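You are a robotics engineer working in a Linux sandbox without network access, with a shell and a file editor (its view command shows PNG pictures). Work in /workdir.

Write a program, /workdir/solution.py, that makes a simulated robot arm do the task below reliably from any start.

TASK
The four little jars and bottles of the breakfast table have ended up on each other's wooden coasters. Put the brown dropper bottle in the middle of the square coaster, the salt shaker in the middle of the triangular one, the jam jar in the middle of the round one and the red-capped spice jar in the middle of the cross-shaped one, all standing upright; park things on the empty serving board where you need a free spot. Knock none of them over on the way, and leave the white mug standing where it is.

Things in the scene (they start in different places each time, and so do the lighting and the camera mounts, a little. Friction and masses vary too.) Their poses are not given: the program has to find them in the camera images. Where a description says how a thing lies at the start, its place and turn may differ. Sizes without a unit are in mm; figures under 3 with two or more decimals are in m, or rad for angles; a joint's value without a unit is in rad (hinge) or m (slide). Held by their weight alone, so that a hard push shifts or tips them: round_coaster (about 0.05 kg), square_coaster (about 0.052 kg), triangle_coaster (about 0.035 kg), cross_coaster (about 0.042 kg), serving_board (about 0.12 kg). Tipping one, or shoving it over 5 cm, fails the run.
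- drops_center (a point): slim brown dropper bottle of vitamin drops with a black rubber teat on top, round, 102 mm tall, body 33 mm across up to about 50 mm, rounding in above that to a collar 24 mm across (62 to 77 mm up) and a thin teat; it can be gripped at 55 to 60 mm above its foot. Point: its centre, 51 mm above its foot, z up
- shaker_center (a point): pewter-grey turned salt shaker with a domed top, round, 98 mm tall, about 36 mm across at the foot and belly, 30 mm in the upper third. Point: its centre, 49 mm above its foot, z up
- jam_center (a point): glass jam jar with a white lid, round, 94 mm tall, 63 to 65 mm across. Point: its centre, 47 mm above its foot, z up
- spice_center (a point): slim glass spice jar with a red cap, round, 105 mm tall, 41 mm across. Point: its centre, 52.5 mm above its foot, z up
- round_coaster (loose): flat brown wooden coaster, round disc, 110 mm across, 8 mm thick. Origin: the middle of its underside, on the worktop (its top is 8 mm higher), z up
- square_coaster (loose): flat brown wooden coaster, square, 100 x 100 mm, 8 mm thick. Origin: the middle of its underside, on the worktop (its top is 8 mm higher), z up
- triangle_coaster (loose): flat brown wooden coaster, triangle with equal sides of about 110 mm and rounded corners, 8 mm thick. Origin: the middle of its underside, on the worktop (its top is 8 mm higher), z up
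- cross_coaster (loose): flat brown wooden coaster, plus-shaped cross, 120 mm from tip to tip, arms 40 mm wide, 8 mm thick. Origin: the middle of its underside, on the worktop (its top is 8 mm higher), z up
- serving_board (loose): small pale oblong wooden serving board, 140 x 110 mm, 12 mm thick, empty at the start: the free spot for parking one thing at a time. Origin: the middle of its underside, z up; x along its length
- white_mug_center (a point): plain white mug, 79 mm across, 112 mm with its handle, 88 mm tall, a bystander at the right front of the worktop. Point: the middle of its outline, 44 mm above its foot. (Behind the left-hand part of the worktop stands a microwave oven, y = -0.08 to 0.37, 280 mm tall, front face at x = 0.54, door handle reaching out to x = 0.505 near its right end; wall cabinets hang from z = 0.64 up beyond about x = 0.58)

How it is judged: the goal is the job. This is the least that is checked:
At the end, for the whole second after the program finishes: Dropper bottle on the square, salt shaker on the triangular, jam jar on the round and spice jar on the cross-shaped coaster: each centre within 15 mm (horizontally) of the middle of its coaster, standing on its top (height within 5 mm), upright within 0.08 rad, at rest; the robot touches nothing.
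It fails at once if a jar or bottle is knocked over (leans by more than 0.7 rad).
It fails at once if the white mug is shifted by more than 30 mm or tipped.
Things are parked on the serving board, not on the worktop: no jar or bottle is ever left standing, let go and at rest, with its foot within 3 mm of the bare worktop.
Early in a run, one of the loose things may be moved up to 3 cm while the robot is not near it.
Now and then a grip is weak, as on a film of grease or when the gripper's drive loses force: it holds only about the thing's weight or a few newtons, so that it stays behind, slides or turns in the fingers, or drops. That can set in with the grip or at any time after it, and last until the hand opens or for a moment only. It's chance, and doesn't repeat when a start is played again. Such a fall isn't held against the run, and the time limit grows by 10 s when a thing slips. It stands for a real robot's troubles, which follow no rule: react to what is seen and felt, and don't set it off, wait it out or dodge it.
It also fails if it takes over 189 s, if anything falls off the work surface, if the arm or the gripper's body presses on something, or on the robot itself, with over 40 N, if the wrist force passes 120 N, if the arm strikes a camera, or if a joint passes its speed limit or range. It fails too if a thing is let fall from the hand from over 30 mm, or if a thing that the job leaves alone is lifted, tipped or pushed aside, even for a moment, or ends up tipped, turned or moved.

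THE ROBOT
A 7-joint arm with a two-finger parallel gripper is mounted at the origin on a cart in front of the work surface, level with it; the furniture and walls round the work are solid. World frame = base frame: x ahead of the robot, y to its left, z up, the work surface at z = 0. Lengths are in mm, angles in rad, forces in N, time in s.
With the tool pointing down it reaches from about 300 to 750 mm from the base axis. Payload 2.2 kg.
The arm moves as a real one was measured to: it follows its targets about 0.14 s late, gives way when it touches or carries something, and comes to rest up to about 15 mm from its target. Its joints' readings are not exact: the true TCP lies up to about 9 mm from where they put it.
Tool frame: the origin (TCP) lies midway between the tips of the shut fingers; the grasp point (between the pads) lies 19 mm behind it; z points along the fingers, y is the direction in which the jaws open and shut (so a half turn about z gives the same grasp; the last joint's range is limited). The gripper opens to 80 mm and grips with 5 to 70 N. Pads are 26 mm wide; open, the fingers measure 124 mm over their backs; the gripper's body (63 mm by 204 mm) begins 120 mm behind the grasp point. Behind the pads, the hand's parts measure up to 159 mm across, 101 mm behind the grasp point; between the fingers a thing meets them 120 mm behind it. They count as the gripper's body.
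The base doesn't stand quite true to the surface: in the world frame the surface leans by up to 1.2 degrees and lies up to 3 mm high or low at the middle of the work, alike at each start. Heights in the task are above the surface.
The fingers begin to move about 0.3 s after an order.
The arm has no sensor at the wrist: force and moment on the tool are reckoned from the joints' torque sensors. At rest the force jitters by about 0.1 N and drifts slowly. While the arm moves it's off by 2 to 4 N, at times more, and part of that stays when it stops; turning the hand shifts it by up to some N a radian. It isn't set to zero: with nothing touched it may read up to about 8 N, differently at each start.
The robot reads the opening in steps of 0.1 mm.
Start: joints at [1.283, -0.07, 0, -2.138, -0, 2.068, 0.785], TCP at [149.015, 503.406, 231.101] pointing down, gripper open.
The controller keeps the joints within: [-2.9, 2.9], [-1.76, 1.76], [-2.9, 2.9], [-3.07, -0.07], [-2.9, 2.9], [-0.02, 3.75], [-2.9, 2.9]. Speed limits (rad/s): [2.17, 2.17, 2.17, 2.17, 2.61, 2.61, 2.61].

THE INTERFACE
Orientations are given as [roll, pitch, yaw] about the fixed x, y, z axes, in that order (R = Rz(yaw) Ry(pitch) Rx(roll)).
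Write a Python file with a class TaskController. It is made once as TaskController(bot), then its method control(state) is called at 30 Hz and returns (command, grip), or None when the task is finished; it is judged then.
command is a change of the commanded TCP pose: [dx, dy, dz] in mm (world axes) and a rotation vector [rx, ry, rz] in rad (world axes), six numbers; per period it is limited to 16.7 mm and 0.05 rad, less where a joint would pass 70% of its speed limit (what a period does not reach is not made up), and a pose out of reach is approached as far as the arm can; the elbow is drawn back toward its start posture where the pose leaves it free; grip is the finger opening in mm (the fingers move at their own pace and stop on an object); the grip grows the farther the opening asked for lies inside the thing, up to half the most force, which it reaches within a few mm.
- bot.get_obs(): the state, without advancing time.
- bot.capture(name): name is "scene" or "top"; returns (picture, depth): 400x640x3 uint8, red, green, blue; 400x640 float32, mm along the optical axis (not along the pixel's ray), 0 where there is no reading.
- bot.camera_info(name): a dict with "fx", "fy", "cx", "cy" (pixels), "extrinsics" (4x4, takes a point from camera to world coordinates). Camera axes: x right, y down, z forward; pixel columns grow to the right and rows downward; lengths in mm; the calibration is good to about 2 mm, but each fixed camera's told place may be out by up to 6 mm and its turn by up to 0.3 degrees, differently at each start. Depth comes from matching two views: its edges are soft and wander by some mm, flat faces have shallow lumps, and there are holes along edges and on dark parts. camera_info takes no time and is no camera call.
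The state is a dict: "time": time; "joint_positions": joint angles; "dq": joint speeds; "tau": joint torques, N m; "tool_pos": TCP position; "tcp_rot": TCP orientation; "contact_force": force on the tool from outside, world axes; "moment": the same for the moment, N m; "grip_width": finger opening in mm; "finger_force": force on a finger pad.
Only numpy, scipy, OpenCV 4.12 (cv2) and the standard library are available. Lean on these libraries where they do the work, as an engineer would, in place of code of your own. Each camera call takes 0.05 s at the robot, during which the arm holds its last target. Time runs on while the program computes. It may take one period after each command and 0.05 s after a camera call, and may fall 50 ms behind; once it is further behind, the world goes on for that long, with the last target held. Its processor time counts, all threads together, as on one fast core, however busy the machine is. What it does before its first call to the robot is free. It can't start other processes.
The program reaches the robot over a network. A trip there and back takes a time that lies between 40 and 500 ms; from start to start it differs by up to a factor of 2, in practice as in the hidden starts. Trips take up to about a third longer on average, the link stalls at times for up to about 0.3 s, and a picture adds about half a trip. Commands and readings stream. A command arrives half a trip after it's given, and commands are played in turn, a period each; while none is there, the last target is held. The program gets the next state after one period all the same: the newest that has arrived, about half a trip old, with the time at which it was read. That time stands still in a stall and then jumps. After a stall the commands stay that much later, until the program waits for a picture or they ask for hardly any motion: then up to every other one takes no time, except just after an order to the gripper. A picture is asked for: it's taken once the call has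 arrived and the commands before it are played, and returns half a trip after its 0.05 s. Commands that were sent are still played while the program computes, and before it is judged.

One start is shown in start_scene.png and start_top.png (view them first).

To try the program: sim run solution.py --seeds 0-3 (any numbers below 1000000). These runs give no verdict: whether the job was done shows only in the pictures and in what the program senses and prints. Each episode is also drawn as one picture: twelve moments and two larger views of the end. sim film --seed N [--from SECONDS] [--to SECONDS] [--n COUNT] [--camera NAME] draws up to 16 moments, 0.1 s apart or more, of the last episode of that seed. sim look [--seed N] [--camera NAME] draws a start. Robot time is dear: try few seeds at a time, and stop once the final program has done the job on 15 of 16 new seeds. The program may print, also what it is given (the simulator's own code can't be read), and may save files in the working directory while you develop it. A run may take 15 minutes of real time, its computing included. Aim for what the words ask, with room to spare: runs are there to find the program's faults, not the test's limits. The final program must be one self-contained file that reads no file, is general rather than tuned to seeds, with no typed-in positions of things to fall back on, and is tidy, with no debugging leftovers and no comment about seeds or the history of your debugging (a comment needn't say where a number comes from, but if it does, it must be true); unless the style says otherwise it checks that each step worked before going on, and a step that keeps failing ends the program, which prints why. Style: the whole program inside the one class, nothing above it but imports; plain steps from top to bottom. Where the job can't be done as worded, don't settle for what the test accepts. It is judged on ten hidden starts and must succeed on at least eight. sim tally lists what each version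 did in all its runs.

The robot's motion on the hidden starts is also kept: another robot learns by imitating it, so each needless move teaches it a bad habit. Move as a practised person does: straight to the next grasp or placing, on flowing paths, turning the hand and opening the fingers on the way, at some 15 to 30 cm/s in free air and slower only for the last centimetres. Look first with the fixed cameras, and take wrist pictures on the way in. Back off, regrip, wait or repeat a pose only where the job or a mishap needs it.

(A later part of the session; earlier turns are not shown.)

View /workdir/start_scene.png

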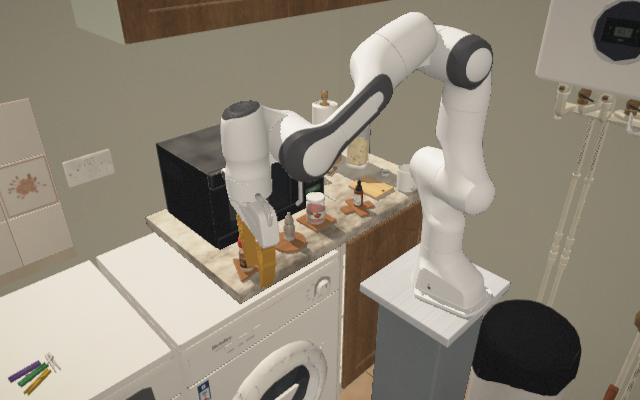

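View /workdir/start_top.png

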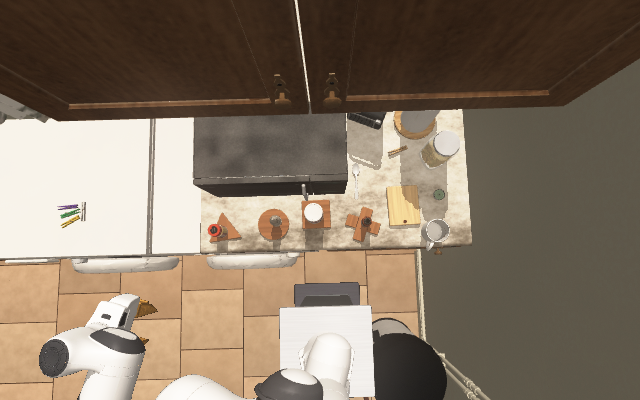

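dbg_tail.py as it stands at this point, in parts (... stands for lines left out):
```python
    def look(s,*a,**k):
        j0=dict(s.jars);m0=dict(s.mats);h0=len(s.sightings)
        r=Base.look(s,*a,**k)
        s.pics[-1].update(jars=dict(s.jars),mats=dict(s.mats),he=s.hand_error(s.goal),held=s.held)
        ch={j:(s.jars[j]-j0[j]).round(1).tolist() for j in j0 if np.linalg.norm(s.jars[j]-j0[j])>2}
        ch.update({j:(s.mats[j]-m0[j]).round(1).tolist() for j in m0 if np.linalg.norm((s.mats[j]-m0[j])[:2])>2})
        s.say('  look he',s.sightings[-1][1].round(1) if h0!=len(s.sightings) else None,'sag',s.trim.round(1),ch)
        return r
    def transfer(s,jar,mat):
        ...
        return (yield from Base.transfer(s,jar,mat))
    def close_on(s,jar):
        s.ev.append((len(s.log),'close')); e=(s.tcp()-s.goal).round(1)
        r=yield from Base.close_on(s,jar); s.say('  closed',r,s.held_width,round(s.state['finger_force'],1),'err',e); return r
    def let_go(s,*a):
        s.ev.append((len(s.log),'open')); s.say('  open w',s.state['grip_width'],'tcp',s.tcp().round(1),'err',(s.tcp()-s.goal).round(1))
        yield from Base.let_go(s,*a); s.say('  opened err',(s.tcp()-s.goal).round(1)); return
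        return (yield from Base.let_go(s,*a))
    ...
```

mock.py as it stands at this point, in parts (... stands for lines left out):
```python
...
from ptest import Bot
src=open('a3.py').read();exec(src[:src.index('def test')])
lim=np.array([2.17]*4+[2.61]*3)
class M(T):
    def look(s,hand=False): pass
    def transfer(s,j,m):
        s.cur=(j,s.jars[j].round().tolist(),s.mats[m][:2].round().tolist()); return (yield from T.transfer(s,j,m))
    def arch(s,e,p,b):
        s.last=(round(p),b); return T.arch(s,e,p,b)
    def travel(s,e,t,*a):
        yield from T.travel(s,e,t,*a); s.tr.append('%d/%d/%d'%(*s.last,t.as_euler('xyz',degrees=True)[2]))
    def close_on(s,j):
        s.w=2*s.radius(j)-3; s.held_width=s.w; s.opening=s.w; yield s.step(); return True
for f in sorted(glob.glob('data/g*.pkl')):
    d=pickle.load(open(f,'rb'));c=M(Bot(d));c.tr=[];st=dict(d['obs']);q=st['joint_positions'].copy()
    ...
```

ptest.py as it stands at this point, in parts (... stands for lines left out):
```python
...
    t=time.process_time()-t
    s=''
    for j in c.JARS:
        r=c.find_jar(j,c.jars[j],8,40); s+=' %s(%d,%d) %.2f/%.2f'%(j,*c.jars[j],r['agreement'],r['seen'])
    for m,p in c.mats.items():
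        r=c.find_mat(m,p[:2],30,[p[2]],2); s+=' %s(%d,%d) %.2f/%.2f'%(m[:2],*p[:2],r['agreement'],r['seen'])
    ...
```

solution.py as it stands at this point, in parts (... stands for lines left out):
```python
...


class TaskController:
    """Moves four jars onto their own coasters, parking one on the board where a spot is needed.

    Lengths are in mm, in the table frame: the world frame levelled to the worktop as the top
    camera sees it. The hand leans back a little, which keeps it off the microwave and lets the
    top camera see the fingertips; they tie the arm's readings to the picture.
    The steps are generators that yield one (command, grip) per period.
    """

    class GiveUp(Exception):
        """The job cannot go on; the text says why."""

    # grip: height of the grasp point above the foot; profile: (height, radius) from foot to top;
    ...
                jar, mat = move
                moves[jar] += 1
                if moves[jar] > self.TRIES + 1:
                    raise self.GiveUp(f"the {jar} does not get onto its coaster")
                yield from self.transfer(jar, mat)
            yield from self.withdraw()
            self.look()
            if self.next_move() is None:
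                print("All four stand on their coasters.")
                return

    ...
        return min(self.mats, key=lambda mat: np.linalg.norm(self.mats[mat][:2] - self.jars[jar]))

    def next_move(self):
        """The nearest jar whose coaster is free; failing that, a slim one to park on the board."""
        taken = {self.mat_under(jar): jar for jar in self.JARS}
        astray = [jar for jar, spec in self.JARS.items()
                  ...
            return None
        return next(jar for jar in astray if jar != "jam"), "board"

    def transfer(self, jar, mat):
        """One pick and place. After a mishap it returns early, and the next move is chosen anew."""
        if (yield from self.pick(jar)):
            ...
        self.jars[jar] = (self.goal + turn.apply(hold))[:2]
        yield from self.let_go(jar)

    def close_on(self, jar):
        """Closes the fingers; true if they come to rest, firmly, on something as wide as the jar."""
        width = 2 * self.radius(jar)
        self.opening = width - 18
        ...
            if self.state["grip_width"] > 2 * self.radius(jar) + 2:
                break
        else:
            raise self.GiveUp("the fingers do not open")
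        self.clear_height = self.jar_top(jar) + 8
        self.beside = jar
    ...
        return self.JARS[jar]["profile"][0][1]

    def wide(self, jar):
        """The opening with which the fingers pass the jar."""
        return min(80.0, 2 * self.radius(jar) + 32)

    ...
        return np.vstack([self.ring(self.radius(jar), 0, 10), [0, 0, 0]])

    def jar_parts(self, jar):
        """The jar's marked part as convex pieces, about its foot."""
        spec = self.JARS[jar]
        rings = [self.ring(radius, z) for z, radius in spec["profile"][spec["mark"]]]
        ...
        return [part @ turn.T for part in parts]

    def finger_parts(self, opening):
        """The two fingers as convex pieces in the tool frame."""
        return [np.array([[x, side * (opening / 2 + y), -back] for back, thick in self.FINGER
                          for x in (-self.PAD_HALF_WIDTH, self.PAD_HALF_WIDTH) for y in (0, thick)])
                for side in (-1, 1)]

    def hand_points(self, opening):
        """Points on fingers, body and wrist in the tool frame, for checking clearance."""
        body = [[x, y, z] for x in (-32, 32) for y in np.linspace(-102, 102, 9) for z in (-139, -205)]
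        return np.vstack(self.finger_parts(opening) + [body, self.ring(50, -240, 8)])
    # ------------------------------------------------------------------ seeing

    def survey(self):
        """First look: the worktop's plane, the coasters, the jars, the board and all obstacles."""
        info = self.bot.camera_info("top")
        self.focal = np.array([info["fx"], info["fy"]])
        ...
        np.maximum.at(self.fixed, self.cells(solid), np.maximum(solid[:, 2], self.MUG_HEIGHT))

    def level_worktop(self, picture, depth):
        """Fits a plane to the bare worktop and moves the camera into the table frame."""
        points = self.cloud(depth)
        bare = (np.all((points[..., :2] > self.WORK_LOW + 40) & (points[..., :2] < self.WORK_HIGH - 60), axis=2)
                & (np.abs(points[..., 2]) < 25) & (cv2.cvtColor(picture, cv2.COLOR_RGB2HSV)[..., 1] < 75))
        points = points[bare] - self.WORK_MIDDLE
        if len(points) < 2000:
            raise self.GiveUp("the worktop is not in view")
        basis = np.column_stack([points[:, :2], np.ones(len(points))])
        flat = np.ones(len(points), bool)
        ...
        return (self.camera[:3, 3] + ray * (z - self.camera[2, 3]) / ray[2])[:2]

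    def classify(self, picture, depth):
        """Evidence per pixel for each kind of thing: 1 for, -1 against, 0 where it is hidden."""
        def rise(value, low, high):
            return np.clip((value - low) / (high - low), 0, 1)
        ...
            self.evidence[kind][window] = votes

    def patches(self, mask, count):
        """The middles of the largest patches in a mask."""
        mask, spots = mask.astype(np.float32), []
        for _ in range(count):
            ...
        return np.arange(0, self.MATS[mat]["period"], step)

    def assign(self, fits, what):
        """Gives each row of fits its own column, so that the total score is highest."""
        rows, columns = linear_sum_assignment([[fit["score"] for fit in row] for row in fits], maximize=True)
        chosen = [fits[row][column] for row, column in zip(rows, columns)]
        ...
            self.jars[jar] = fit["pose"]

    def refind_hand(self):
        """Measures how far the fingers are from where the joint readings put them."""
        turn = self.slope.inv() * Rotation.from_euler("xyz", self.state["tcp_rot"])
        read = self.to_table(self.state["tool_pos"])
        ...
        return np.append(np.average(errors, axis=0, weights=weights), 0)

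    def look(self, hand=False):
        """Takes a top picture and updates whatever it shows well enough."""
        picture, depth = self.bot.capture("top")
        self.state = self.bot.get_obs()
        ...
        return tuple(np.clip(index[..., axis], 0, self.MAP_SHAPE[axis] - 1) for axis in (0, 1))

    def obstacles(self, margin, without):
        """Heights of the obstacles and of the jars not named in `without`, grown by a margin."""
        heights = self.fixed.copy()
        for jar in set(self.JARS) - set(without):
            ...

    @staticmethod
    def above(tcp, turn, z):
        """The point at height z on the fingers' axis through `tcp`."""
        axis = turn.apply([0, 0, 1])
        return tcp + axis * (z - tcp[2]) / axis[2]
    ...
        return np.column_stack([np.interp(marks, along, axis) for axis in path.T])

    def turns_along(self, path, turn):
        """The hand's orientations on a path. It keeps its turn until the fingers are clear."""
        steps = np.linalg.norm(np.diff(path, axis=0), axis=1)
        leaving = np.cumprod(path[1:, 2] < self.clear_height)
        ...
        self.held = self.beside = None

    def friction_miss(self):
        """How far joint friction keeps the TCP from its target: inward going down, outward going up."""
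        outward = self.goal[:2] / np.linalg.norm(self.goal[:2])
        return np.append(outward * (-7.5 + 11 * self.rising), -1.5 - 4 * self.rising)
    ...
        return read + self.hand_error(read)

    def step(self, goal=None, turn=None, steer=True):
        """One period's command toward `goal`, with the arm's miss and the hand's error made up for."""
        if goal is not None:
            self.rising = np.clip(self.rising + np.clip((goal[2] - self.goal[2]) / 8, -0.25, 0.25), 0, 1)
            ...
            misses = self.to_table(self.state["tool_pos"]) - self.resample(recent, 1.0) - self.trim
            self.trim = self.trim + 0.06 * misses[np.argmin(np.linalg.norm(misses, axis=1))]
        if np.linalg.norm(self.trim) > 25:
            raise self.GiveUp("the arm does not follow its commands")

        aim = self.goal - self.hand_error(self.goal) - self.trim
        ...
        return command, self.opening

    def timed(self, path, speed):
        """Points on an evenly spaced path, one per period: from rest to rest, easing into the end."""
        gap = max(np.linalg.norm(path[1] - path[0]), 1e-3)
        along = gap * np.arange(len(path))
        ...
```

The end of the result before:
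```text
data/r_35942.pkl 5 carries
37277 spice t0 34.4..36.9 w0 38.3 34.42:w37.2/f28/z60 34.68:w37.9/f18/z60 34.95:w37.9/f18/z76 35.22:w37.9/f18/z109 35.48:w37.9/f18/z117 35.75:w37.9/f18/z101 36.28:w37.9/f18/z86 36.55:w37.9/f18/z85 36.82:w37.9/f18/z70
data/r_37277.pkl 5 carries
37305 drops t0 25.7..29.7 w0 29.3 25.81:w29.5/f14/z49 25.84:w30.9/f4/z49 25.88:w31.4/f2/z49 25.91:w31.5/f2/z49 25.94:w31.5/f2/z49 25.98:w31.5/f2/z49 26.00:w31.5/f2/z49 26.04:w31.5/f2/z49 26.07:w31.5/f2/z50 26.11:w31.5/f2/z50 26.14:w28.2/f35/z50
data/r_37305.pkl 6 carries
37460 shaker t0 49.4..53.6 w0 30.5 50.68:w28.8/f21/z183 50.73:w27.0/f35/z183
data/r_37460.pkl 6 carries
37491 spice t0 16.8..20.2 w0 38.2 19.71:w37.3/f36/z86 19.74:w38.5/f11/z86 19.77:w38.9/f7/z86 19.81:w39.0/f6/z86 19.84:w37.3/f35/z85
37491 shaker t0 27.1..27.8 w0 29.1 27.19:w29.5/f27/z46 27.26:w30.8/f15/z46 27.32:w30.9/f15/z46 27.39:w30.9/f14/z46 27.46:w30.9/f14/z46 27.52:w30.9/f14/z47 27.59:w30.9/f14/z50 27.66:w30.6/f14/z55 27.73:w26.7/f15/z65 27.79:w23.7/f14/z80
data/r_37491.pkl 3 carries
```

```bash
cd /workdir; cat > solution.py <<'E'
import itertools

import cv2
import numpy as np
from scipy import ndimage
from scipy.optimize import linear_sum_assignment
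from scipy.spatial.transform import Rotation


class TaskController:
    """Moves four jars onto their own coasters, parking one on the board where a spot is needed.

    Lengths are in mm, in the table frame: the world frame levelled to the worktop as the top
    camera sees it. Above each jar the hand leans back so that this camera sees the fingertips,
    which ties the arm's readings to the picture. Coasters and board together are called mats.
    The steps are generators that yield one (command, grip) per period.
    """

    class GiveUp(Exception):
        """The job cannot go on; the text says why."""

    # grip: height of the grasp point above the foot; profile: (height, radius) from foot to top;
    # mark: the part of the profile that is matched in the picture.
    JARS = {
        "dropper bottle": dict(home="square", grip=55, mark=slice(2, None),
                               profile=[(0, 16.5), (50, 16.5), (62, 12), (77, 12), (78, 6), (102, 5)]),
        "salt shaker": dict(home="triangle", grip=48, mark=slice(1, None),
                            profile=[(0, 18), (12, 16), (40, 18), (72, 15), (86, 7), (98, 2)]),
        "jam jar": dict(home="round", grip=62, mark=slice(2, None),
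                        profile=[(0, 32), (75, 32), (90, 31), (94, 31)]),
        "spice jar": dict(home="cross", grip=64, mark=slice(1, None),
                          profile=[(0, 20.5), (94, 20.5), (105, 20.5)]),
    }
    # top: thickness; period: the turn in degrees after which the outline repeats.
    MATS = {
        "round": dict(top=8, period=1),
        "square": dict(top=8, period=90),
        "triangle": dict(top=8, period=120),
        "cross": dict(top=8, period=90),
        "board": dict(top=12, period=180),
    }
    MUG_HEIGHT = 88.0

    FINGER = [(0, 3), (38, 22), (70, 32), (101, 39)]  # (distance from the tip, thickness)
    PAD_HALF_WIDTH = 13
    GRASP_BACK = 19  # from the TCP back to the grasp point
    FIRM = 31.0  # the least finger force of a sound grip
    LEAN = 10  # degrees; with much more, the arm nears a singularity when it is low down

    WORK_LOW, WORK_HIGH = np.array([330.0, -480.0]), np.array([740.0, 420.0])
    WORK_MIDDLE = np.array([450.0, 0.0, 0.0])
    REACH = 770.0
    MAP_LOW, MAP_SHAPE, CELL = np.array([100.0, -700.0]), (190, 300), 4.0

    DT = 1 / 30
    SPEED, APPROACH, LOWER, CREEP = 270.0, 100.0, 55.0, 25.0
    ACCEL, TURN_SPEED = 650.0, 0.9
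    LATENCY = 0.55  # within this time a command shows in the readings
    EARLY = 30.0  # until this time things may still be moved, so each place is looked at again
    TRIES = 4

    def __init__(self, bot):
        self.bot = bot
        self.state = bot.get_obs()
        self.steps = self.run()

    def control(self, state):
        self.state = state
        try:
            return next(self.steps, None)
        except self.GiveUp as reason:
            print(f"Giving up: {reason}.")
            return None

    # ------------------------------------------------------------------ the job

    def run(self):
        self.survey()
        self.start_arm()
        moves = dict.fromkeys(self.JARS, 0)
        while True:
            while (move := self.next_move()) is not None:
                jar, mat = move
                moves[jar] += 1
                if moves[jar] > self.TRIES + 2:
                    raise self.GiveUp(f"the {jar} does not get onto its coaster")
                if (yield from self.pick(jar)):
                    yield from self.place(jar, mat)

            yield from self.withdraw()
            self.look()
            for jar in self.JARS:
                if self.sight[jar] == "missing":
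                    yield from self.search(jar)
            if self.next_move() is None:
                print("All four stand on their coasters.")
                return

    def next_move(self):
        """The nearest jar whose coaster is free; failing that, a slim one to park on the board."""
        def distance(jar, mat):
            return np.linalg.norm(self.jars[jar] - self.mats[mat][:2])

        def free(mat, jar):
            return all(distance(other, mat) > 72 for other in self.JARS if other != jar)

        astray = [jar for jar, spec in self.JARS.items() if distance(jar, spec["home"]) > 10]
        astray.sort(key=lambda jar: (self.floor(self.jars[jar]) > 0, np.linalg.norm(self.jars[jar] - self.goal[:2])))
        for jar in astray:
            if free(self.JARS[jar]["home"], jar):
                return jar, self.JARS[jar]["home"]
        for jar in sorted(astray, key=lambda jar: jar == "jam jar"):
            if free("board", jar):
                return jar, "board"
        if astray:
            raise self.GiveUp("no free spot is left")
        return None

    def pick(self, jar):
        """Grips a jar; false if that went wrong and the next move has to be chosen anew."""
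        # Go above the jar, turning the hand and setting the fingers on the way.
        turn = self.choose_turn(jar, self.jars[jar])
        hover, leaning = self.viewpoint(jar, turn)
        path = self.plan(hover, leaning, jar, self.hand_points(self.wide(jar)))
        yield from self.follow(path, leaning, opening=self.wide(jar))
        self.beside, self.clear_height = None, 0.0

        # See where the jar and the fingers really are.
        yield from self.pause(4)
        for _ in range(self.TRIES):
            self.look(hand=True)
            if self.sightings:
                break
        else:
            raise self.GiveUp("the fingers cannot be seen")
        if self.sight[jar] == "missing":
            yield from self.search(jar)
            return False

        # Go down around it; a wide side step has to end before the fingers enter.
        grasp = self.grasp_tcp(jar, self.jars[jar], turn)
        mouth = self.above(grasp, turn, self.jar_top(jar) + 12)
        room = self.wide(jar) / 2 - self.radius(jar)
        if abs(turn.inv().apply(mouth - self.goal)[1]) > room - 2:
            yield from self.follow([self.goal, mouth])
            yield from self.settle(room - 3)
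        bumped = yield from self.follow([self.goal, mouth, grasp], turn, speed=self.APPROACH, feel=90, force=8.0)

        # Close; a grip that is not firm is taken anew.
        for _ in range(0 if bumped else 2):
            if (yield from self.close_on(jar)):
                return True
            print(f"No firm grip on the {jar}.")
            yield from self.let_go(jar)
        yield from self.let_go(jar)
        return False

    def place(self, jar, mat):
        """Carries the held jar to the middle of a mat and stands it there."""
        source, source_turn = self.jars[jar], self.turn
        hold = self.turn.inv().apply(np.append(source, self.floor(source)) - self.tcp()) * [1, 0, 1]
        turn = self.choose_turn(jar, self.mats[mat][:2])

        def standing_on(spot, turn):
            """The TCP at which the held jar just stands on a spot."""
            return np.append(spot, self.floor(spot) - 0.5) - turn.apply(hold)

        def route(height, slide):
            load = self.turn.inv().apply(self.ring(self.radius(jar), -slide, 10)) + hold
            hand = np.vstack([self.hand_points(2 * self.radius(jar)), load])
            return self.plan(standing_on(self.mats[mat][:2], turn) + [0, 0, height + slide], turn, jar, hand, rise=12)

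        # Carry it over. Early in the run, stop just above the mat to see whether it has moved.
        self.clear_height = self.goal[2] + 18
        path = route(20, 0)
        if self.state["time"] < self.EARLY:
            yield from self.follow(path, turn, heed_slip=True, feel=15)
            if not self.slipped:
                self.look()
                self.trim[2] += self.tcp()[2] - self.goal[2]
                down = standing_on(self.mats[mat][:2], turn)
                yield from self.follow([self.goal, down + [0, 0, 12], down], speed=self.LOWER, feel=30)
        else:
            down = standing_on(self.mats[mat][:2], turn)
            yield from self.follow([*path, down], turn, heed_slip=True, feel=30, ease=2.2)

        # After a slip the jar may hang lower: take it to the nearer end and feel for the landing.
        spot = self.mats[mat][:2]
        if self.slipped:
            print(f"The grip on the {jar} is slipping.")
            yield from self.pause(8)
            if np.linalg.norm((self.goal - standing_on(source, source_turn))[:2]) < 40:
                spot, turn = source, source_turn
            elif self.held and np.linalg.norm((self.goal - standing_on(spot, turn))[:2]) > 40:
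                self.clear_height = self.goal[2] + 15
                yield from self.follow(route(10, 35), turn)
            self.clear_height = 0.0
            down = standing_on(spot, turn)
            if self.held:
                slow_from = np.append(down[:2], min(self.goal[2], down[2] + 45))
                if not (yield from self.follow([self.goal, slow_from], turn, speed=self.APPROACH, feel=99)):
                    yield from self.follow([self.goal, down], speed=self.CREEP, feel=99, force=5.0)

        # Let go, or look for the jar if it has left the fingers.
        yield from self.pause(3)
        lost = not self.held
        self.jars[jar] = self.lost_at if lost else spot
        yield from self.let_go(jar)
        if lost:
            yield from self.search(jar)

    def close_on(self, jar):
        """Closes the fingers; true if they come to rest, firmly, on something as wide as the jar."""
        width = 2 * self.radius(jar)
        self.opening = width - 20
        widths = []
        while len(widths) < 75:
            yield self.step(steer=self.state["grip_width"] > self.wide(jar) - 1)
            widths.append(self.state["grip_width"])
            if len(widths) > 4 and np.ptp(widths[-4:]) < 0.35 and widths[-1] < width + 2 and widths[-1] < widths[0] - 2:
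                break
        if not (width - 11 < widths[-1] < width + 2 and self.state["finger_force"] > self.FIRM):
            return False
        self.held, self.held_width, self.slipped = jar, widths[-1], False
        return True

    def let_go(self, jar):
        self.held, self.slipped = None, False
        self.opening = self.wide(jar)
        for _ in range(60):
            yield self.step(steer=False)
            if self.state["grip_width"] > 2 * self.radius(jar) + 3:
                break
        else:
            raise self.GiveUp("the fingers do not open")
        self.beside, self.clear_height = jar, self.jar_top(jar) + 8

    def withdraw(self):
        """Draws the hand up and toward the base, so that the camera sees what was under it."""
        clear = np.append(self.goal[:2], max(self.goal[2], self.clear_height))
        reach = np.linalg.norm(clear[:2])
        end = np.append(clear[:2] * max(370, reach - 120) / reach, max(clear[2], 190))
        yield from self.follow([self.goal, *self.bend(clear, np.append(clear[:2], end[2]), end)])

    def search(self, jar):
        """Finds a jar that is not where it was left."""
        print(f"Looking for the {jar}.")
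        yield from self.withdraw()
        for _ in range(self.TRIES):
            yield from self.pause(8)
            self.look()
            if self.sight[jar] == "seen" or self.refind_jar(jar, 200) == "seen":
                return
        raise self.GiveUp(f"the {jar} is not standing anywhere near; it must have fallen over")

    # ------------------------------------------------------------------ shapes

    def radius(self, jar):
        return self.JARS[jar]["profile"][0][1]

    def wide(self, jar):
        """The opening with which the fingers pass the jar."""
        return min(80.0, 2 * self.radius(jar) + 32)

    def jar_top(self, jar):
        return self.floor(self.jars[jar]) + self.JARS[jar]["profile"][-1][0]

    def floor(self, spot):
        """The height of what a jar at this spot stands on."""
        for mat, pose in self.mats.items():
            for part in self.mat_parts(mat, pose[2]):
                outline = cv2.convexHull(np.float32(part[:, :2] + pose[:2]))
                if cv2.pointPolygonTest(outline, tuple(map(float, spot)), True) > -8:
                    return self.MATS[mat]["top"]
        return 0

    @staticmethod
    def ring(radius, z, count=24):
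        angle = np.linspace(0, 2 * np.pi, count, endpoint=False)
        return np.column_stack([radius * np.cos(angle), radius * np.sin(angle), np.full(count, z)])

    def jar_parts(self, jar):
        """The jar's marked part as convex pieces, about its foot."""
        spec = self.JARS[jar]
        rings = [self.ring(radius, z) for z, radius in spec["profile"][spec["mark"]]]
        return [np.vstack(pair) for pair in zip(rings, rings[1:])]

    def mat_parts(self, mat, degrees):
        """A mat's top face as convex pieces, about its middle."""
        corners = np.array([[1, 1, 0], [1, -1, 0], [-1, -1, 0], [-1, 1, 0]], float)
        if mat == "round":
            parts = [self.ring(55, 0, 40)]
        elif mat == "square":
            parts = [corners * 50]
        elif mat == "triangle":
            parts = [np.vstack([corner + self.ring(3, 0, 6) for corner in self.ring(60, 0, 3)])]
        elif mat == "cross":
            parts = [corners * [60, 20, 0], corners * [20, 60, 0]]
        else:
            parts = [corners * [70, 55, 0]]
        turn = Rotation.from_euler("z", degrees, degrees=True)
        return [turn.apply(part) for part in parts]

    def finger_parts(self, opening):
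        """The two fingers as convex pieces in the tool frame."""
        return [np.array([[x, side * (opening / 2 + y), -back] for back, thick in self.FINGER
                          for x in (-self.PAD_HALF_WIDTH, self.PAD_HALF_WIDTH) for y in (0, thick)])
                for side in (-1, 1)]

    def hand_points(self, opening):
        """Points on fingers, body and wrist in the tool frame, for checking clearance."""
        body = [[x, y, z] for x in (-32, 32) for y in np.linspace(-102, 102, 9) for z in (-139, -205)]
        return np.vstack(self.finger_parts(opening) + [body, self.ring(50, -240, 8)])

    # ------------------------------------------------------------------ seeing

    def survey(self):
        """First look: the worktop's plane, the coasters, the jars, the board and all obstacles."""
        info = self.bot.camera_info("top")
        self.focal = np.array([info["fx"], info["fy"]])
        self.centre = np.array([info["cx"], info["cy"]])
        self.camera = np.array(info["extrinsics"], float)
        picture, depth = self.bot.capture("top")
        rows, columns = np.indices(depth.shape)
        self.rays = np.dstack([(np.dstack([columns, rows]) - self.centre) / self.focal,
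                               np.ones(depth.shape)]).astype(np.float32)
        self.level_worktop(picture, depth)
        self.classify(picture, depth)
        points = self.cloud(depth)
        inside = (points[..., 0] > self.WORK_LOW[0]) & (np.linalg.norm(points[..., :2], axis=2) < self.REACH)

        # Patches of wood colour are the candidates; each coaster gets the one its outline fits.
        coasters = [mat for mat in self.MATS if mat != "board"]
        sites = self.patches(inside & (self.evidence["coaster"] > 0), 5)
        fits = [[self.find_mat(mat, site, 45, range(0, self.MATS[mat]["period"], 10)) for site in sites]
                for mat in coasters]
        self.mats = dict(zip(coasters, self.assign(fits, "coasters")))

        # One jar stands on each coaster.
        fits = [[self.find_jar(jar, pose[:2], 45) for pose in self.mats.values()] for jar in self.JARS]
        self.jars = dict(zip(self.JARS, self.assign(fits, "jars")))

        sites = self.patches(inside & (self.evidence["board"] > 0), 2)
        fits = [[self.find_mat("board", site, 30, range(0, self.MATS["board"]["period"], 12)) for site in sites]]
        self.mats["board"] = self.assign(fits, "board")[0]
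        for mat in self.MATS:
            self.refind_mat(mat)

        # Whatever else rises from the worktop is an obstacle. Blurred edges are left out, and as
        # thin walls read too low, each obstacle counts as at least as tall as the mug.
        height = np.where(depth > 0, points[..., 2], 0)
        crest = cv2.dilate(height, np.ones((7, 7)))
        solid = points[(height > np.maximum(30, 0.7 * crest)) & (height < 330) & (points[..., 0] > self.WORK_LOW[0])]
        for jar, spot in self.jars.items():
            solid = solid[(np.linalg.norm(solid[:, :2] - spot, axis=1) > self.radius(jar) + 20) | (solid[:, 2] > 125)]
        self.fixed = np.zeros(self.MAP_SHAPE, np.float32)
        np.maximum.at(self.fixed, self.cells(solid), np.maximum(solid[:, 2], self.MUG_HEIGHT))
        self.front_edge = np.percentile(points[inside & (depth > 0) & (np.abs(height) < 6), 0], 1)

    def level_worktop(self, picture, depth):
        """Fits a plane to the bare worktop and moves the camera into the table frame."""
        points = self.cloud(depth)
        bare = (np.all((points[..., :2] > self.WORK_LOW + 40) & (points[..., :2] < self.WORK_HIGH - 60), axis=2)
                & (np.abs(points[..., 2]) < 25) & (cv2.cvtColor(picture, cv2.COLOR_RGB2HSV)[..., 1] < 75))
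        points = points[bare] - self.WORK_MIDDLE
        if len(points) < 2000:
            raise self.GiveUp("the worktop is not in view")
        basis = np.column_stack([points[:, :2], np.ones(len(points))])
        flat = np.ones(len(points), bool)
        for _ in range(5):
            plane = np.linalg.lstsq(basis[flat], points[flat, 2], rcond=None)[0]
            flat = np.abs(points[:, 2] - basis @ plane) < 5
        self.slope = Rotation.from_rotvec([plane[1], -plane[0], 0])
        self.camera[:3, 3] = self.to_table(self.camera[:3, 3] - [0, 0, plane[2]])
        self.camera[:3, :3] = self.slope.inv().as_matrix() @ self.camera[:3, :3]

    def to_table(self, point):
        return self.slope.inv().apply(point - self.WORK_MIDDLE) + self.WORK_MIDDLE

    def cloud(self, depth):
        return cv2.transform(self.rays * depth[..., None], self.camera[:3])

    def project(self, points):
        local = (points - self.camera[:3, 3]) @ self.camera[:3, :3]
        return local[..., :2] / local[..., 2:] * self.focal + self.centre

    def unproject(self, pixel, z):
        ray = self.camera[:3, :3] @ np.append((pixel - self.centre) / self.focal, 1)
        return (self.camera[:3, 3] + ray * (z - self.camera[2, 3]) / ray[2])[:2]

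    def classify(self, picture, depth):
        """Evidence per pixel for each kind of thing: 1 for, -1 against, 0 where it is hidden."""
        def rise(value, low, high):
            return np.clip((value - low) / (high - low), 0, 1)

        def vote(seen, hidden):
            return seen - (1 - seen) * ~hidden

        def whole(part):
            image = np.zeros(depth.shape, np.float32)
            image[window] = part
            return image

        corners = self.project(np.array([[*self.WORK_LOW, 0], [*self.WORK_HIGH, 0]])).astype(int)
        (left, top), (right, bottom) = corners.min(axis=0) - 30, corners.max(axis=0) + 30
        window = np.s_[max(top, 0):bottom, max(left, 0):right]

        # Glare lifts the black level and would wash out the colours.
        colour = picture[window].astype(np.float32)
        black = np.percentile(colour[::2, ::2].reshape(-1, 3), 0.7, axis=0).astype(np.float32)
        colour = np.clip((colour - black) / (255 - black), 0, 1)
        hue, saturation, value = cv2.split(cv2.cvtColor(colour, cv2.COLOR_RGB2HSV))
        hue = (hue + 60) % 360 - 60

        # A hole in the depth takes the height of its highest neighbour.
        holes = depth[window] == 0
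        height = cv2.transform(self.rays[window] * depth[window][..., None], self.camera[2:3])
        height[holes] = -999
        height = np.where(holes, cv2.dilate(height, np.ones((5, 5))), height)
        raised, overhead = height > 20, height > 128

        # The amber fingers are both yellower and more saturated than the brown coasters.
        amber = (rise((hue - 24.5) / 6.5 + (saturation - 0.63) / 0.12, 0.55, 1.1) * rise(saturation, 0.5, 0.62)
                 * (hue < 45) * (height > 25))
        brown = rise(saturation, 0.38, 0.5) * rise(hue, 14, 18) * rise(hue, 35, 32) * (height > -30) * (height < 35)
        pale = rise(saturation, 0.2, 0.32) * rise(hue, 28, 33) * rise(cv2.blur(height, (3, 3)), 4, 8) * ~raised
        dark = rise(value, 0.46, 0.3) * rise(saturation * value, 0.2, 0.1) * rise(height, 35, 50)
        grey = rise(saturation, 0.5, 0.38) * rise(value, 0.08, 0.14) * rise(value, 0.85, 0.75) * rise(height, 14, 26)
        white = rise(saturation, 0.3, 0.18) * rise(value, 0.35, 0.5) * rise(height, 45, 70)
        red = rise(saturation, 0.55, 0.7) * rise(hue, 18, 13) * rise(value, 0.2, 0.3) * (height > 40)
        cap = np.maximum(red, rise(height, 98, 104) * (value < 0.5))

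        covered = ndimage.binary_dilation(overhead, np.ones((3, 3))) | (amber > 0.5)
        self.height = whole(height)
        self.evidence = {
            "coaster": whole(vote(brown, raised)),
            "board": whole(vote(pale, raised)),
            "fingers": whole(vote(amber, (height > 190) & (saturation < 0.4))),
        }
        for jar, look in zip(self.JARS, (dark, grey, white, cap)):
            self.evidence[jar] = whole(vote(look * ~overhead, covered))

    def patches(self, mask, count):
        """The middles of the largest patches in a mask."""
        mask, spots = mask.astype(np.float32), []
        for _ in range(count):
            pixel = cv2.minMaxLoc(cv2.blur(cv2.blur(mask, (27, 27)), (11, 11)))[3]
            cv2.circle(mask, pixel, 22, 0, -1)
            spots.append(self.unproject(np.array(pixel), 10))
        return spots

    def assign(self, fits, what):
        """Gives each row of fits its own column, so that the total score is highest."""
        rows, columns = linear_sum_assignment([[fit["score"] for fit in row] for row in fits], maximize=True)
        chosen = [fits[row][column] for row, column in zip(rows, columns)]
        if min(fit["agreement"] for fit in chosen) < 0.2:
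            raise self.GiveUp(f"the {what} cannot be recognised")
        return [fit["pose"] for fit in chosen]

    def match(self, evidence, shapes, anchor, reach, zoom=3):
        """Slides outlines over the evidence, up to `reach` from `anchor`, and returns the best fit.

        Each shape is a list of convex pieces, given as points about the anchor; `zoom` is the number
        of samples per pixel. In the fit, `seen` is the share of the outline that is not hidden,
        `agreement` the mean evidence there, and `gain` how much better it fits than at the anchor.
        """
        pixel = self.project(anchor)
        shapes = [[(self.project(anchor + part) - pixel) * zoom for part in shape] for shape in shapes]
        half = int(max(np.abs(part).max() for shape in shapes for part in shape)) + 2
        slack = int(np.linalg.norm(self.project(anchor + [reach, 0, 0]) - pixel) * zoom) + 1
        size = 2 * half + 1
        patch = cv2.warpAffine(evidence, np.column_stack([np.eye(2) / zoom, pixel - (half + slack) / zoom]),
                               (size + 2 * slack,) * 2, flags=cv2.INTER_LINEAR | cv2.WARP_INVERSE_MAP)
        best = dict(score=-np.inf)
        for index, shape in enumerate(shapes):
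            stencil = np.zeros((size, size), np.float32)
            for part in shape:
                cv2.fillConvexPoly(stencil, cv2.convexHull(np.int32((part + half) * 16)), 1, shift=4)
            scores = cv2.matchTemplate(patch, stencil, cv2.TM_CCORR)
            _, score, _, (u, v) = cv2.minMaxLoc(scores)
            if score > best["score"]:
                area = stencil.sum()
                seen = np.sum(np.abs(patch[v:v + size, u:u + size]) * stencil)
                plateau = np.argwhere(scores >= score - 0.08 * zoom * np.sqrt(area))[:, ::-1]
                middle = plateau[np.linalg.norm(plateau - (u, v), axis=1) < 4 * zoom].mean(axis=0)
                best = dict(score=score, index=index, seen=seen / area, agreement=score / max(seen, 1),
                            gain=(score - scores[slack, slack]) / area,
                            pose=self.unproject(pixel + (middle - slack) / zoom, anchor[2]))
        return best

    def find_mat(self, mat, spot, reach, turns, zoom=1):
        fit = self.match(self.evidence["board" if mat == "board" else "coaster"],
                         [self.mat_parts(mat, turn) for turn in turns],
                         np.append(spot, self.MATS[mat]["top"]), reach, zoom)
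        return dict(fit, pose=np.append(fit["pose"], turns[fit["index"]]))

    def find_jar(self, jar, spot, reach, evidence=None):
        parts = self.jar_parts(jar)
        middle = np.vstack(parts).mean(axis=0)
        fit = self.match(self.evidence[jar] if evidence is None else evidence, [[part - middle for part in parts]],
                         np.append(spot, self.floor(spot)) + middle, reach)
        return dict(fit, score=fit["agreement"] * fit["seen"])

    def refind_mat(self, mat):
        """Updates a mat's pose if it is in plain view, or if the part in view shows that it has moved."""
        pose = self.mats[mat]
        fit = self.find_mat(mat, pose[:2], 40, pose[2] + np.array([0] if mat == "round" else [0, -4, 4]), zoom=2)
        if fit["agreement"] > 0.6 and (fit["seen"] > 0.7 or fit["seen"] > 0.2 and fit["gain"] > 0.06):
            self.mats[mat] = fit["pose"]

    def refind_jar(self, jar, reach=42):
        """Updates a jar's place; returns "seen", "hidden" or "missing"."""
        evidence = self.evidence[jar].copy()
        for other in set(self.JARS) - {jar, self.held}:
            outline = np.vstack([self.ring(self.radius(other) + 4, z) for z in (10, 110)]) + [*self.jars[other], 0]
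            cv2.fillConvexPoly(evidence, cv2.convexHull(np.int32(np.rint(self.project(outline)))), -1)
        fit = self.find_jar(jar, self.jars[jar], reach, evidence)

        # A fit counts only if it is taller than the jar would be lying, and not on an obstacle.
        u, v = np.int32(np.rint(self.project(np.append(fit["pose"], 85))))
        upright = self.height[v - 2:v + 3, u - 2:u + 3].max() > 2 * self.radius(jar) + 20
        row, column = self.cells(fit["pose"])
        apart = not self.fixed[row - 3:row + 4, column - 3:column + 4].any()
        if fit["agreement"] > 0.3 and fit["seen"] > 0.3 and upright and apart:
            if fit["seen"] > 0.65 or fit["gain"] > 0.25:
                self.jars[jar] = fit["pose"]
                return "seen"
            return "hidden"
        here = self.find_jar(jar, self.jars[jar], 0)
        return "missing" if here["seen"] > 0.6 else "hidden"

    def refind_hand(self):
        """Measures how far the fingers are from where the joint readings put them."""
        turn = self.slope.inv() * Rotation.from_euler("xyz", self.state["tcp_rot"])
        read = self.to_table(self.state["tool_pos"])
        fingers = [turn.apply(part) for part in self.finger_parts(self.state["grip_width"])]
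        fit = self.match(self.evidence["fingers"], [fingers], read, 26)
        if fit["agreement"] < 0.5 or fit["seen"] < 0.2:
            return

        # The error is a shift with a slight turn and scale: a straight line in complex numbers.
        self.sightings.append((complex(*read[:2]), complex(*(fit["pose"] - read[:2]))))
        spots, errors = np.array(self.sightings).T
        spread = spots - spots.mean()
        gradient = np.vdot(spread, errors) / (np.vdot(spread, spread) + 130 ** 2)
        before = self.hand_error(read)
        self.error_line = errors.mean() - gradient * spots.mean(), gradient
        self.goal = self.goal + self.hand_error(read) - before

    def hand_error(self, point):
        """Where the camera sees the hand, less where the joint readings put it."""
        error = self.error_line[0] + self.error_line[1] * complex(*point[:2])
        return np.array([error.real, error.imag, 0])

    def look(self, hand=False):
        """Takes a top picture and updates whatever it shows well enough."""
        picture, depth = self.bot.capture("top")
        self.state = self.bot.get_obs()
        self.sent = [(self.state["time"], self.sent[-1][1])]
        self.classify(picture, depth)
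        if hand:
            self.refind_hand()
        for mat in self.MATS:
            self.refind_mat(mat)
        self.sight = {jar: self.refind_jar(jar) for jar in self.JARS if jar != self.held}

    # ------------------------------------------------------------------ planning

    def cells(self, points):
        index = np.rint((points[..., :2] - self.MAP_LOW) / self.CELL).astype(int)
        return tuple(np.clip(index[..., axis], 0, self.MAP_SHAPE[axis] - 1) for axis in (0, 1))

    def obstacles(self, margin, without):
        """Heights of the obstacles and of the jars not named in `without`, grown by a margin."""
        heights = self.fixed.copy()
        for jar in set(self.JARS) - set(without):
            row, column = self.cells(self.jars[jar])
            cv2.circle(heights, (int(column), int(row)), round(self.radius(jar) / self.CELL), self.jar_top(jar), -1)
        size = 2 * round(margin / self.CELL) + 1
        heights = cv2.dilate(heights, cv2.getStructuringElement(cv2.MORPH_ELLIPSE, (size, size)))
        return np.where(heights > 0, heights + margin * 1.5, -np.inf)

    def is_clear(self, heights, points):
        return np.all(points[..., 2] > heights[self.cells(points)])

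    def choose_turn(self, jar, spot):
        """The hand's orientation at a spot: clear of the neighbours, and easy on the wrist joints."""
        usual = np.degrees(np.arctan2(spot[1], spot[0])) * (0.6 if spot[1] < 0 else 0.1)
        hand = self.hand_points(self.wide(jar))
        costs = {20: 0, 12: 12, 8: 35, 4: 70}  # a narrower margin, weighed against degrees of swing
        heights = {margin: self.obstacles(margin, [jar]) for margin in costs}
        options = itertools.product(costs, range(-50, 51, 10))
        for margin, swing in sorted(options, key=lambda option: costs[option[0]] + abs(option[1])):
            turn = Rotation.from_euler("xyz", [180, -self.LEAN, usual + swing], degrees=True)
            if self.is_clear(heights[margin], self.grasp_tcp(jar, spot, turn) + turn.apply(hand)):
                return turn
        raise self.GiveUp(f"there is no room for the hand around the {jar}")

    def grasp_tcp(self, jar, spot, turn):
        return np.append(spot, self.floor(spot) + self.JARS[jar]["grip"]) + turn.apply([0, 0, self.GRASP_BACK])

    @staticmethod
    def above(tcp, turn, z):
        """The point at height z on the fingers' axis through `tcp`."""
        axis = turn.apply([0, 0, 1])
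        return tcp + axis * (z - tcp[2]) / axis[2]

    def viewpoint(self, jar, turn):
        """A pose above the jar in which the wrist does not hide it from the top camera.

        The hand leans back, which shows the fingertips too; where that takes too much lean, it stays back.
        """
        hover = self.above(self.grasp_tcp(jar, self.jars[jar], turn), turn, self.jar_top(jar) + 26)
        yaw = turn.as_euler("xyz")[2]
        ahead = np.array([np.cos(yaw), np.sin(yaw), 0])
        sight = hover - self.camera[:3, 3]
        lean = 15 + np.degrees(np.arctan2(sight @ ahead, -sight[2]))
        if lean > 23 and self.sightings:
            return hover - ahead * 55 + [0, 0, 15], turn
        lean = min(lean, np.interp(np.linalg.norm(hover[:2]), [350, 400, 500], [12, 18, 20]))
        return hover, Rotation.from_euler("xyz", [np.pi, -np.radians(lean), yaw])

    @staticmethod
    def bend(start, corner, end):
        t = np.linspace(0, 1, 16)[:, None]
        return (1 - t) ** 2 * start + 2 * t * (1 - t) * corner + t ** 2 * end

    @staticmethod
    def resample(path, spacing):
        path = np.asarray(path)
        along = np.append(0, np.cumsum(np.linalg.norm(np.diff(path, axis=0), axis=1)))
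        marks = np.linspace(0, along[-1], int(along[-1] / spacing) + 3)
        return np.column_stack([np.interp(marks, along, axis) for axis in path.T])

    def arch(self, end, peak, bow):
        """A path that rises, crosses at height `peak`, bowed toward the robot, and comes down on `end`."""
        leave = np.append(self.goal[:2], max(self.goal[2], self.clear_height))
        first, last = np.append(leave[:2], max(peak, leave[2])), np.append(end[:2], peak)
        across = (last - first) * min(0.5, 80 / max(np.linalg.norm(last - first), 1))
        side = np.array([-bow, 0, 0])
        return self.resample([self.goal, *self.bend(leave, first + side / 2, first + across + side),
                              *self.bend(last - across + side, last + side / 2, end)], 8.0)

    def turns_along(self, path, turn):
        """The hand's orientations on a path. It keeps its turn until the fingers are clear."""
        steps = np.linalg.norm(np.diff(path, axis=0), axis=1)
        leaving = np.cumprod(path[1:, 2] < self.clear_height - 5)
        along = np.append(0, np.cumsum(steps * (1 - leaving) + 1e-6))
        share = (1 - np.cos(along / along[-1] * np.pi)) / 2
        return Rotation.from_rotvec(share[:, None] * (turn * self.turn.inv()).as_rotvec()) * self.turn

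    def plan(self, end, turn, jar, hand, rise=25):
        """The lowest, straightest arch to `end` on which the points `hand` clear everything."""
        span = np.linalg.norm((end - self.goal)[:2])
        lowest = max(end[2], self.clear_height) + min(rise, span / 4)
        options = sorted(itertools.product(range(0, 181, 15), range(0, 121, 20)),
                         key=lambda option: option[0] + 1.2 * option[1])
        front = min(self.front_edge + 40, self.goal[0], end[0]) - 1 if self.held else -np.inf
        for margin in (20, 12, 4):
            heights = self.obstacles(margin, [jar, self.beside])
            for extra, bow in options:
                path = self.arch(end, lowest + extra, bow)
                if path[:, 0].min() < front:
                    continue
                points = path[:, None] + hand @ self.turns_along(path, turn).as_matrix().transpose(0, 2, 1)
                to_ends = np.minimum(*(np.linalg.norm(path[:, :2] - spot[:2], axis=1) for spot in (path[0], end)))
                if self.is_clear(heights, points[to_ends > 15]):
                    return path
        raise self.GiveUp(f"there is no free path for the {jar}")

    # ------------------------------------------------------------------ moving

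    def start_arm(self):
        self.sightings = []  # (place, error) for each time the camera saw the fingers
        self.error_line = 0j, 0j
        self.goal = self.tcp()  # where the TCP is meant to be
        self.target = self.goal.copy()  # where it is commanded to
        self.turn = self.slope.inv() * Rotation.from_euler("xyz", self.state["tcp_rot"])
        self.opening = 80.0
        self.rising = 0.7  # 1 after the hand went up, 0 after it went down
        self.trim = np.zeros(3)  # the part of the arm's miss that `friction_miss` does not foresee
        self.sent = [(self.state["time"], self.goal)]
        self.clear_height = 0.0  # below this the hand only rises
        self.held = None  # the jar in the fingers
        self.beside = None  # the jar just let go
        self.slipped = False

    def tcp(self):
        read = self.to_table(self.state["tool_pos"])
        return read + self.hand_error(read)

    def friction_miss(self):
        """How far joint friction keeps the TCP from its target: inward going down, outward going up."""
        outward = self.goal[:2] / np.linalg.norm(self.goal[:2])
        return np.append(outward * (-6.5 + 10 * self.rising), -1.5 - 4 * self.rising)

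    def watch_grip(self):
        width, force = self.state["grip_width"], self.state["finger_force"]
        self.slipped |= force < self.FIRM or abs(width - self.held_width) > 1.5
        if width < self.opening + 1.5:
            self.held, self.lost_at = None, self.tcp()[:2]

    def step(self, goal=None, turn=None, steer=True):
        """One period's command toward `goal`, with the arm's miss and the hand's error made up for."""
        if self.held:
            self.watch_grip()
        if goal is not None:
            self.rising = np.clip(self.rising + np.clip((goal[2] - self.goal[2]) / 8, -0.25, 0.25), 0, 1)
            self.goal = goal
        turn = self.turn if turn is None else turn
        now = self.state["time"]
        self.sent = [entry for entry in self.sent[:-1] if entry[0] > now - self.LATENCY] + self.sent[-1:]

        # At low speed, the arm's distance from the recent path is a miss rather than lag.
        recent = np.array([point for _, point in self.sent])
        if np.linalg.norm(recent[-1] - recent[0]) > 60 or self.rising > 0.8:
            self.trim = 0.95 * self.trim
        elif steer:
            misses = self.to_table(self.state["tool_pos"]) - self.resample(recent, 1.0) - self.trim
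            self.trim = self.trim + 0.06 * misses[np.argmin(np.linalg.norm(misses, axis=1))]
        if np.linalg.norm(self.trim) > 25:
            raise self.GiveUp("the arm does not follow its commands")

        aim = self.goal - self.hand_error(self.goal) - self.trim
        target = aim - self.friction_miss()
        command = self.slope.apply([target - self.target, (turn * self.turn.inv()).as_rotvec()]).ravel()
        self.target, self.turn = target, turn
        self.sent.append((now, aim))
        return command, self.opening

    def timed(self, path, speed, ease):
        """Points on an evenly spaced path, one per period: from rest to rest, easing into the end."""
        gap = max(np.linalg.norm(np.diff(path, axis=0), axis=1).max(), 1e-3)
        along = gap * np.arange(len(path))
        curvature = np.pad(np.linalg.norm(np.diff(path, 2, axis=0), axis=1), 1) / gap ** 2
        speeds = np.sqrt(1.5 * self.ACCEL / (ndimage.uniform_filter1d(curvature, 5) + 1e-6))
        speeds = np.minimum(speeds, np.minimum(speed, self.CREEP + ease * along[::-1]))
        speeds[[0, -1]] = 0
        speeds = np.sqrt(np.min(speeds ** 2 + 2 * self.ACCEL * np.abs(along[:, None] - along), axis=1))
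        times = np.append(0, np.cumsum(2 * gap / (speeds[1:] + speeds[:-1])))
        ticks = np.arange(0, times[-1] + 2 * self.DT, self.DT)
        points = np.column_stack([np.interp(ticks, times, axis) for axis in path.T])
        return ndimage.uniform_filter1d(points, 3, axis=0, mode="nearest")

    def follow(self, path, turn=None, opening=None, speed=SPEED, ease=3.5, feel=0, force=6.0, heed_slip=False):
        """Moves along a path, turning the hand to `turn` and the fingers to `opening` on the way.

        Within `feel` of the end, a sudden upward push of more than `force` stops it; it then returns true.
        """
        path = self.resample(path, 2.0)
        while True:
            points = self.timed(path, speed, ease)
            turns = self.turns_along(np.vstack([self.goal, points]), self.turn if turn is None else turn)
            if np.max((turns[1:] * turns[:-1].inv()).magnitude()) < self.TURN_SPEED * self.DT or speed < 10:
                break
            speed *= 0.85

        pushes = [self.state["contact_force"][2]] * 6
        holding = self.held
        for point, orientation in zip(points, turns[1:]):
            if opening is not None and point[2] > self.clear_height + 10:
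                self.opening = opening
            stride = point - self.goal
            yield self.step(point, orientation)
            pushes.append(self.state["contact_force"][2])
            if np.linalg.norm(path[-1] - point) < feel and min(pushes[-2:]) - np.median(pushes[-22:-5]) > force:
                self.goal = np.append(self.goal[:2], self.tcp()[2])
                return True
            if holding and (not self.held or heed_slip and self.slipped):
                for share in (0.75, 0.5, 0.3, 0.1):
                    yield self.step(self.goal + stride * share)
                break
        return False

    def pause(self, periods):
        for _ in range(periods):
            yield self.step(steer=False)

    def settle(self, tolerance):
        for _ in range(40):
            if np.linalg.norm((self.tcp() - self.goal)[:2]) < tolerance:
                return
            yield self.step()
E
python3 - <<'E'
t=open('/workdir/dbg_tail.py').read()
i=t.index('    def transfer');j=t.index('    def close_on')
t=t[:i]+'''    def next_move(s):
        m=Base.next_move(s)
        if m: s.say('MOVE',m[0],s.jars[m[0]].round(),m[1],s.mats[m[1]].round()); s.ev.append((len(s.log),'move'))
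        return m
'''+t[j:]
t=t.replace("s.held_width,round","round(s.state['grip_width'],1),round").replace("'sag',s.trim.round(1),ch","ch,{k:v for k,v in s.sight.items() if v!='seen'} or ''")
t=t.replace("; s.say('  open w',s.state['grip_width'],'tcp',s.tcp().round(1),'err',(s.tcp()-s.goal).round(1))","").replace("he=s.hand_error(s.goal)","he=s.hand_error(s.goal),sight=s.sight")
open('/workdir/dbg_tail.py','w').write(t)
m=open('/workdir/mock.py').read()
i=m.index('class M');j=m.index('for f in')
m=m[:i]+'''class M(T):
    def look(s,hand=False): s.sightings=[1]; s.sight=dict.fromkeys(s.JARS,'seen')
    def arch(s,e,p,b):
        s.last=(round(p),b); return T.arch(s,e,p,b)
    def plan(s,e,t,*a,**k):
        r=T.plan(s,e,t,*a,**k); s.tr.append('%d/%d/%d'%(*s.last,t.as_euler('xyz',degrees=True)[2])); return r
    def watch_grip(s): pass
    def close_on(s,j):
        s.opening=2*s.radius(j)-3; s.held=j; yield s.step(); return True
'''+m[j:].replace("c.tr)","c.tr,'edge %.0f'%c.front_edge)")
open('/workdir/mock.py','w').write(m)
p=open('/workdir/ptest.py').read().replace("c.find_jar(j,c.jars[j],8,40)","c.find_jar(j,c.jars[j],40)").replace("%(j,","%(j[:5],");open('/workdir/ptest.py','w').write(p)
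E
OMP_NUM_THREADS=1 python3 mock.py | grep -v "All four"
```

```text
g0_37460.pkl T 44 (np.float64(0.83), 5, [414.0, -215.0, 57.0]) q4 -2.91 cpu 0.02 161/0/-2 82/0/1 153/0/3 189/0/-3 165/0/1 78/0/3 157/0/-16 165/0/1 179/0/-20 100/0/-16 161/0/1 176/0/-20 edge 356
g1_35942.pkl T 37 (np.float64(0.6), 5, [444.0, -139.0, 62.0]) q4 -2.82 cpu 0.03 161/0/2 82/0/3 153/0/0 85/0/2 172/0/-18 129/0/0 164/0/-11 87/0/-17 165/0/3 183/0/-10 edge 358
g2_37277.pkl T 37 (np.float64(0.55), 5, [518.0, -211.0, 172.0]) q4 -2.85 cpu 0.04 161/0/3 187/0/-9 168/0/-15 188/40/3 157/0/1 176/20/-15 164/0/0 87/0/1 165/0/-9 78/0/0 edge 350
g3_37305.pkl T 48 (np.float64(0.68), 2, [556.0, -200.0, 183.0]) q4 -2.88 cpu 0.10 161/0/2 187/60/-12 179/40/0 86/0/2 180/20/-12 198/20/0 157/0/-11 74/40/-12 168/80/3 189/20/-10 174/0/-12 161/60/3 edge 357
g4_37491.pkl T 47 (np.float64(0.62), 2, [516.0, -202.0, 173.0]) q4 -2.85 cpu 0.05 157/0/3 180/40/-14 164/0/0 192/0/3 176/0/-14 176/0/0 161/0/2 186/20/-14 153/0/-9 190/0/2 180/20/-14 78/0/-10 edge 349
g5_34973.pkl T 44 (np.float64(0.64), 5, [441.0, -199.0, 61.0]) q4 -2.86 cpu 0.08 164/0/2 91/0/-3 161/0/-14 77/40/2 168/0/-3 87/0/-13 172/0/-16 178/0/-3 153/0/4 190/20/-17 161/0/-3 176/0/4 edge 353
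gx_34419.pkl T 38 (np.float64(0.59), 5, [463.0, -118.0, 60.0]) q4 -2.82 cpu 0.04 157/0/3 165/0/0 179/0/-14 190/40/3 161/0/-8 78/20/-14 168/20/2 190/0/-9 161/0/0 71/0/2 edge 356
gx_34721.pkl T 43 (np.float64(0.62), 2, [555.0, -150.0, 252.0]) q4 -2.83 cpu 0.12 157/0/3 75/0/1 153/0/-8 190/0/3 161/0/1 176/0/-9 161/0/0 82/0/1 179/20/-1 205/40/0 165/0/1 258/60/9 edge 351
gx_34729.pkl T 38 (np.float64(0.58), 5, [452.0, -114.0, 61.0]) q4 -2.83 cpu 0.03 157/0/3 180/0/-17 153/0/2 85/0/3 161/0/-8 183/0/2 164/0/0 87/0/-8 176/0/-17 176/0/0 edge 360
gx_34849.pkl T 43 (np.float64(0.73), 5, [414.0, -209.0, 57.0]) q4 -2.84 cpu 0.04 164/0/3 91/0/1 161/0/-5 198/0/3 168/0/1 87/0/-5 172/0/-25 178/0/1 153/0/-16 85/20/-14 161/0/1 176/0/-16 edge 353
gx_34910.pkl T 37 (np.float64(0.52), 5, [512.0, -169.0, 107.0]) q4 -2.86 cpu 0.03 164/0/3 91/0/1 157/0/0 191/0/3 168/20/-15 188/20/0 161/0/9 78/20/-15 168/40/1 192/0/0 edge 352
gx_35027.pkl T 45 (np.float64(0.55), 5, [416.0, -162.0, 51.0]) q4 -2.83 cpu 0.04 161/0/2 82/0/3 153/0/0 85/0/2 165/0/3 183/0/0 157/0/-12 180/0/3 179/0/-12 85/20/-13 161/0/3 191/40/-12 edge 346
gx_35285.pkl T 42 (np.float64(0.54), 2, [531.0, -224.0, 177.0]) q4 -2.87 cpu 0.03 157/0/3 75/0/2 153/0/0 190/0/3 161/0/2 71/0/0 161/0/-9 187/0/2 179/0/-15 85/0/-9 165/0/2 183/20/-15 edge 352
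gx_35436.pkl T 47 (np.float64(0.68), 5, [424.0, -210.0, 59.0]) q4 -2.84 cpu 0.03 161/0/3 187/0/-21 153/0/-16 190/0/3 180/0/-21 93/20/-15 164/0/-5 196/0/-31 157/0/1 71/0/-5 183/0/-31 192/20/1 edge 354
gx_35475.pkl T 37 (np.float64(0.6), 2, [522.0, -212.0, 185.0]) q4 -2.87 cpu 0.04 161/0/0 82/0/2 164/0/-8 87/0/0 172/0/-13 69/0/-8 153/0/3 190/40/-14 165/20/2 78/0/3 edge 358
gx_35752.pkl T 48 (np.float64(0.82), 5, [427.0, -189.0, 56.0]) q4 -2.85 cpu 0.05 157/0/0 165/0/3 164/0/-14 87/0/0 161/0/3 176/0/-14 171/0/-12 185/60/3 153/0/2 190/40/-13 180/60/3 78/0/2 edge 355
gx_36239.pkl T 43 (np.float64(0.48), 2, [528.0, -217.0, 188.0]) q4 -2.88 cpu 0.03 164/0/3 91/0/2 172/0/-14 189/20/3 168/0/2 192/0/-15 161/0/0 82/0/2 153/0/-9 85/0/0 165/0/2 183/0/-9 edge 354
gx_36998.pkl T 36 (np.float64(0.64), 5, [478.0, -186.0, 86.0]) q4 -2.82 cpu 0.04 161/0/3 187/0/-8 153/0/0 145/40/3 157/0/2 71/0/0 179/0/-14 190/40/2 165/0/-8 78/40/-13 edge 349
gx_37322.pkl T 41 (np.float64(0.67), 2, [562.0, -226.0, 201.0]) q4 -2.83 cpu 0.06 161/0/0 172/0/3 179/0/-22 205/0/0 172/20/-24 69/0/-12 198/20/2 205/80/-23 165/100/3 78/0/2 edge 359
gx_37404.pkl T 42 (np.float64(0.53), 2, [495.0, -239.0, 187.0]) q4 -2.86 cpu 0.02 161/0/3 82/0/2 153/0/-2 190/0/3 165/0/2 78/0/-2 164/0/-13 91/20/2 172/0/-15 69/0/-12 168/0/2 192/0/-15 edge 357
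```

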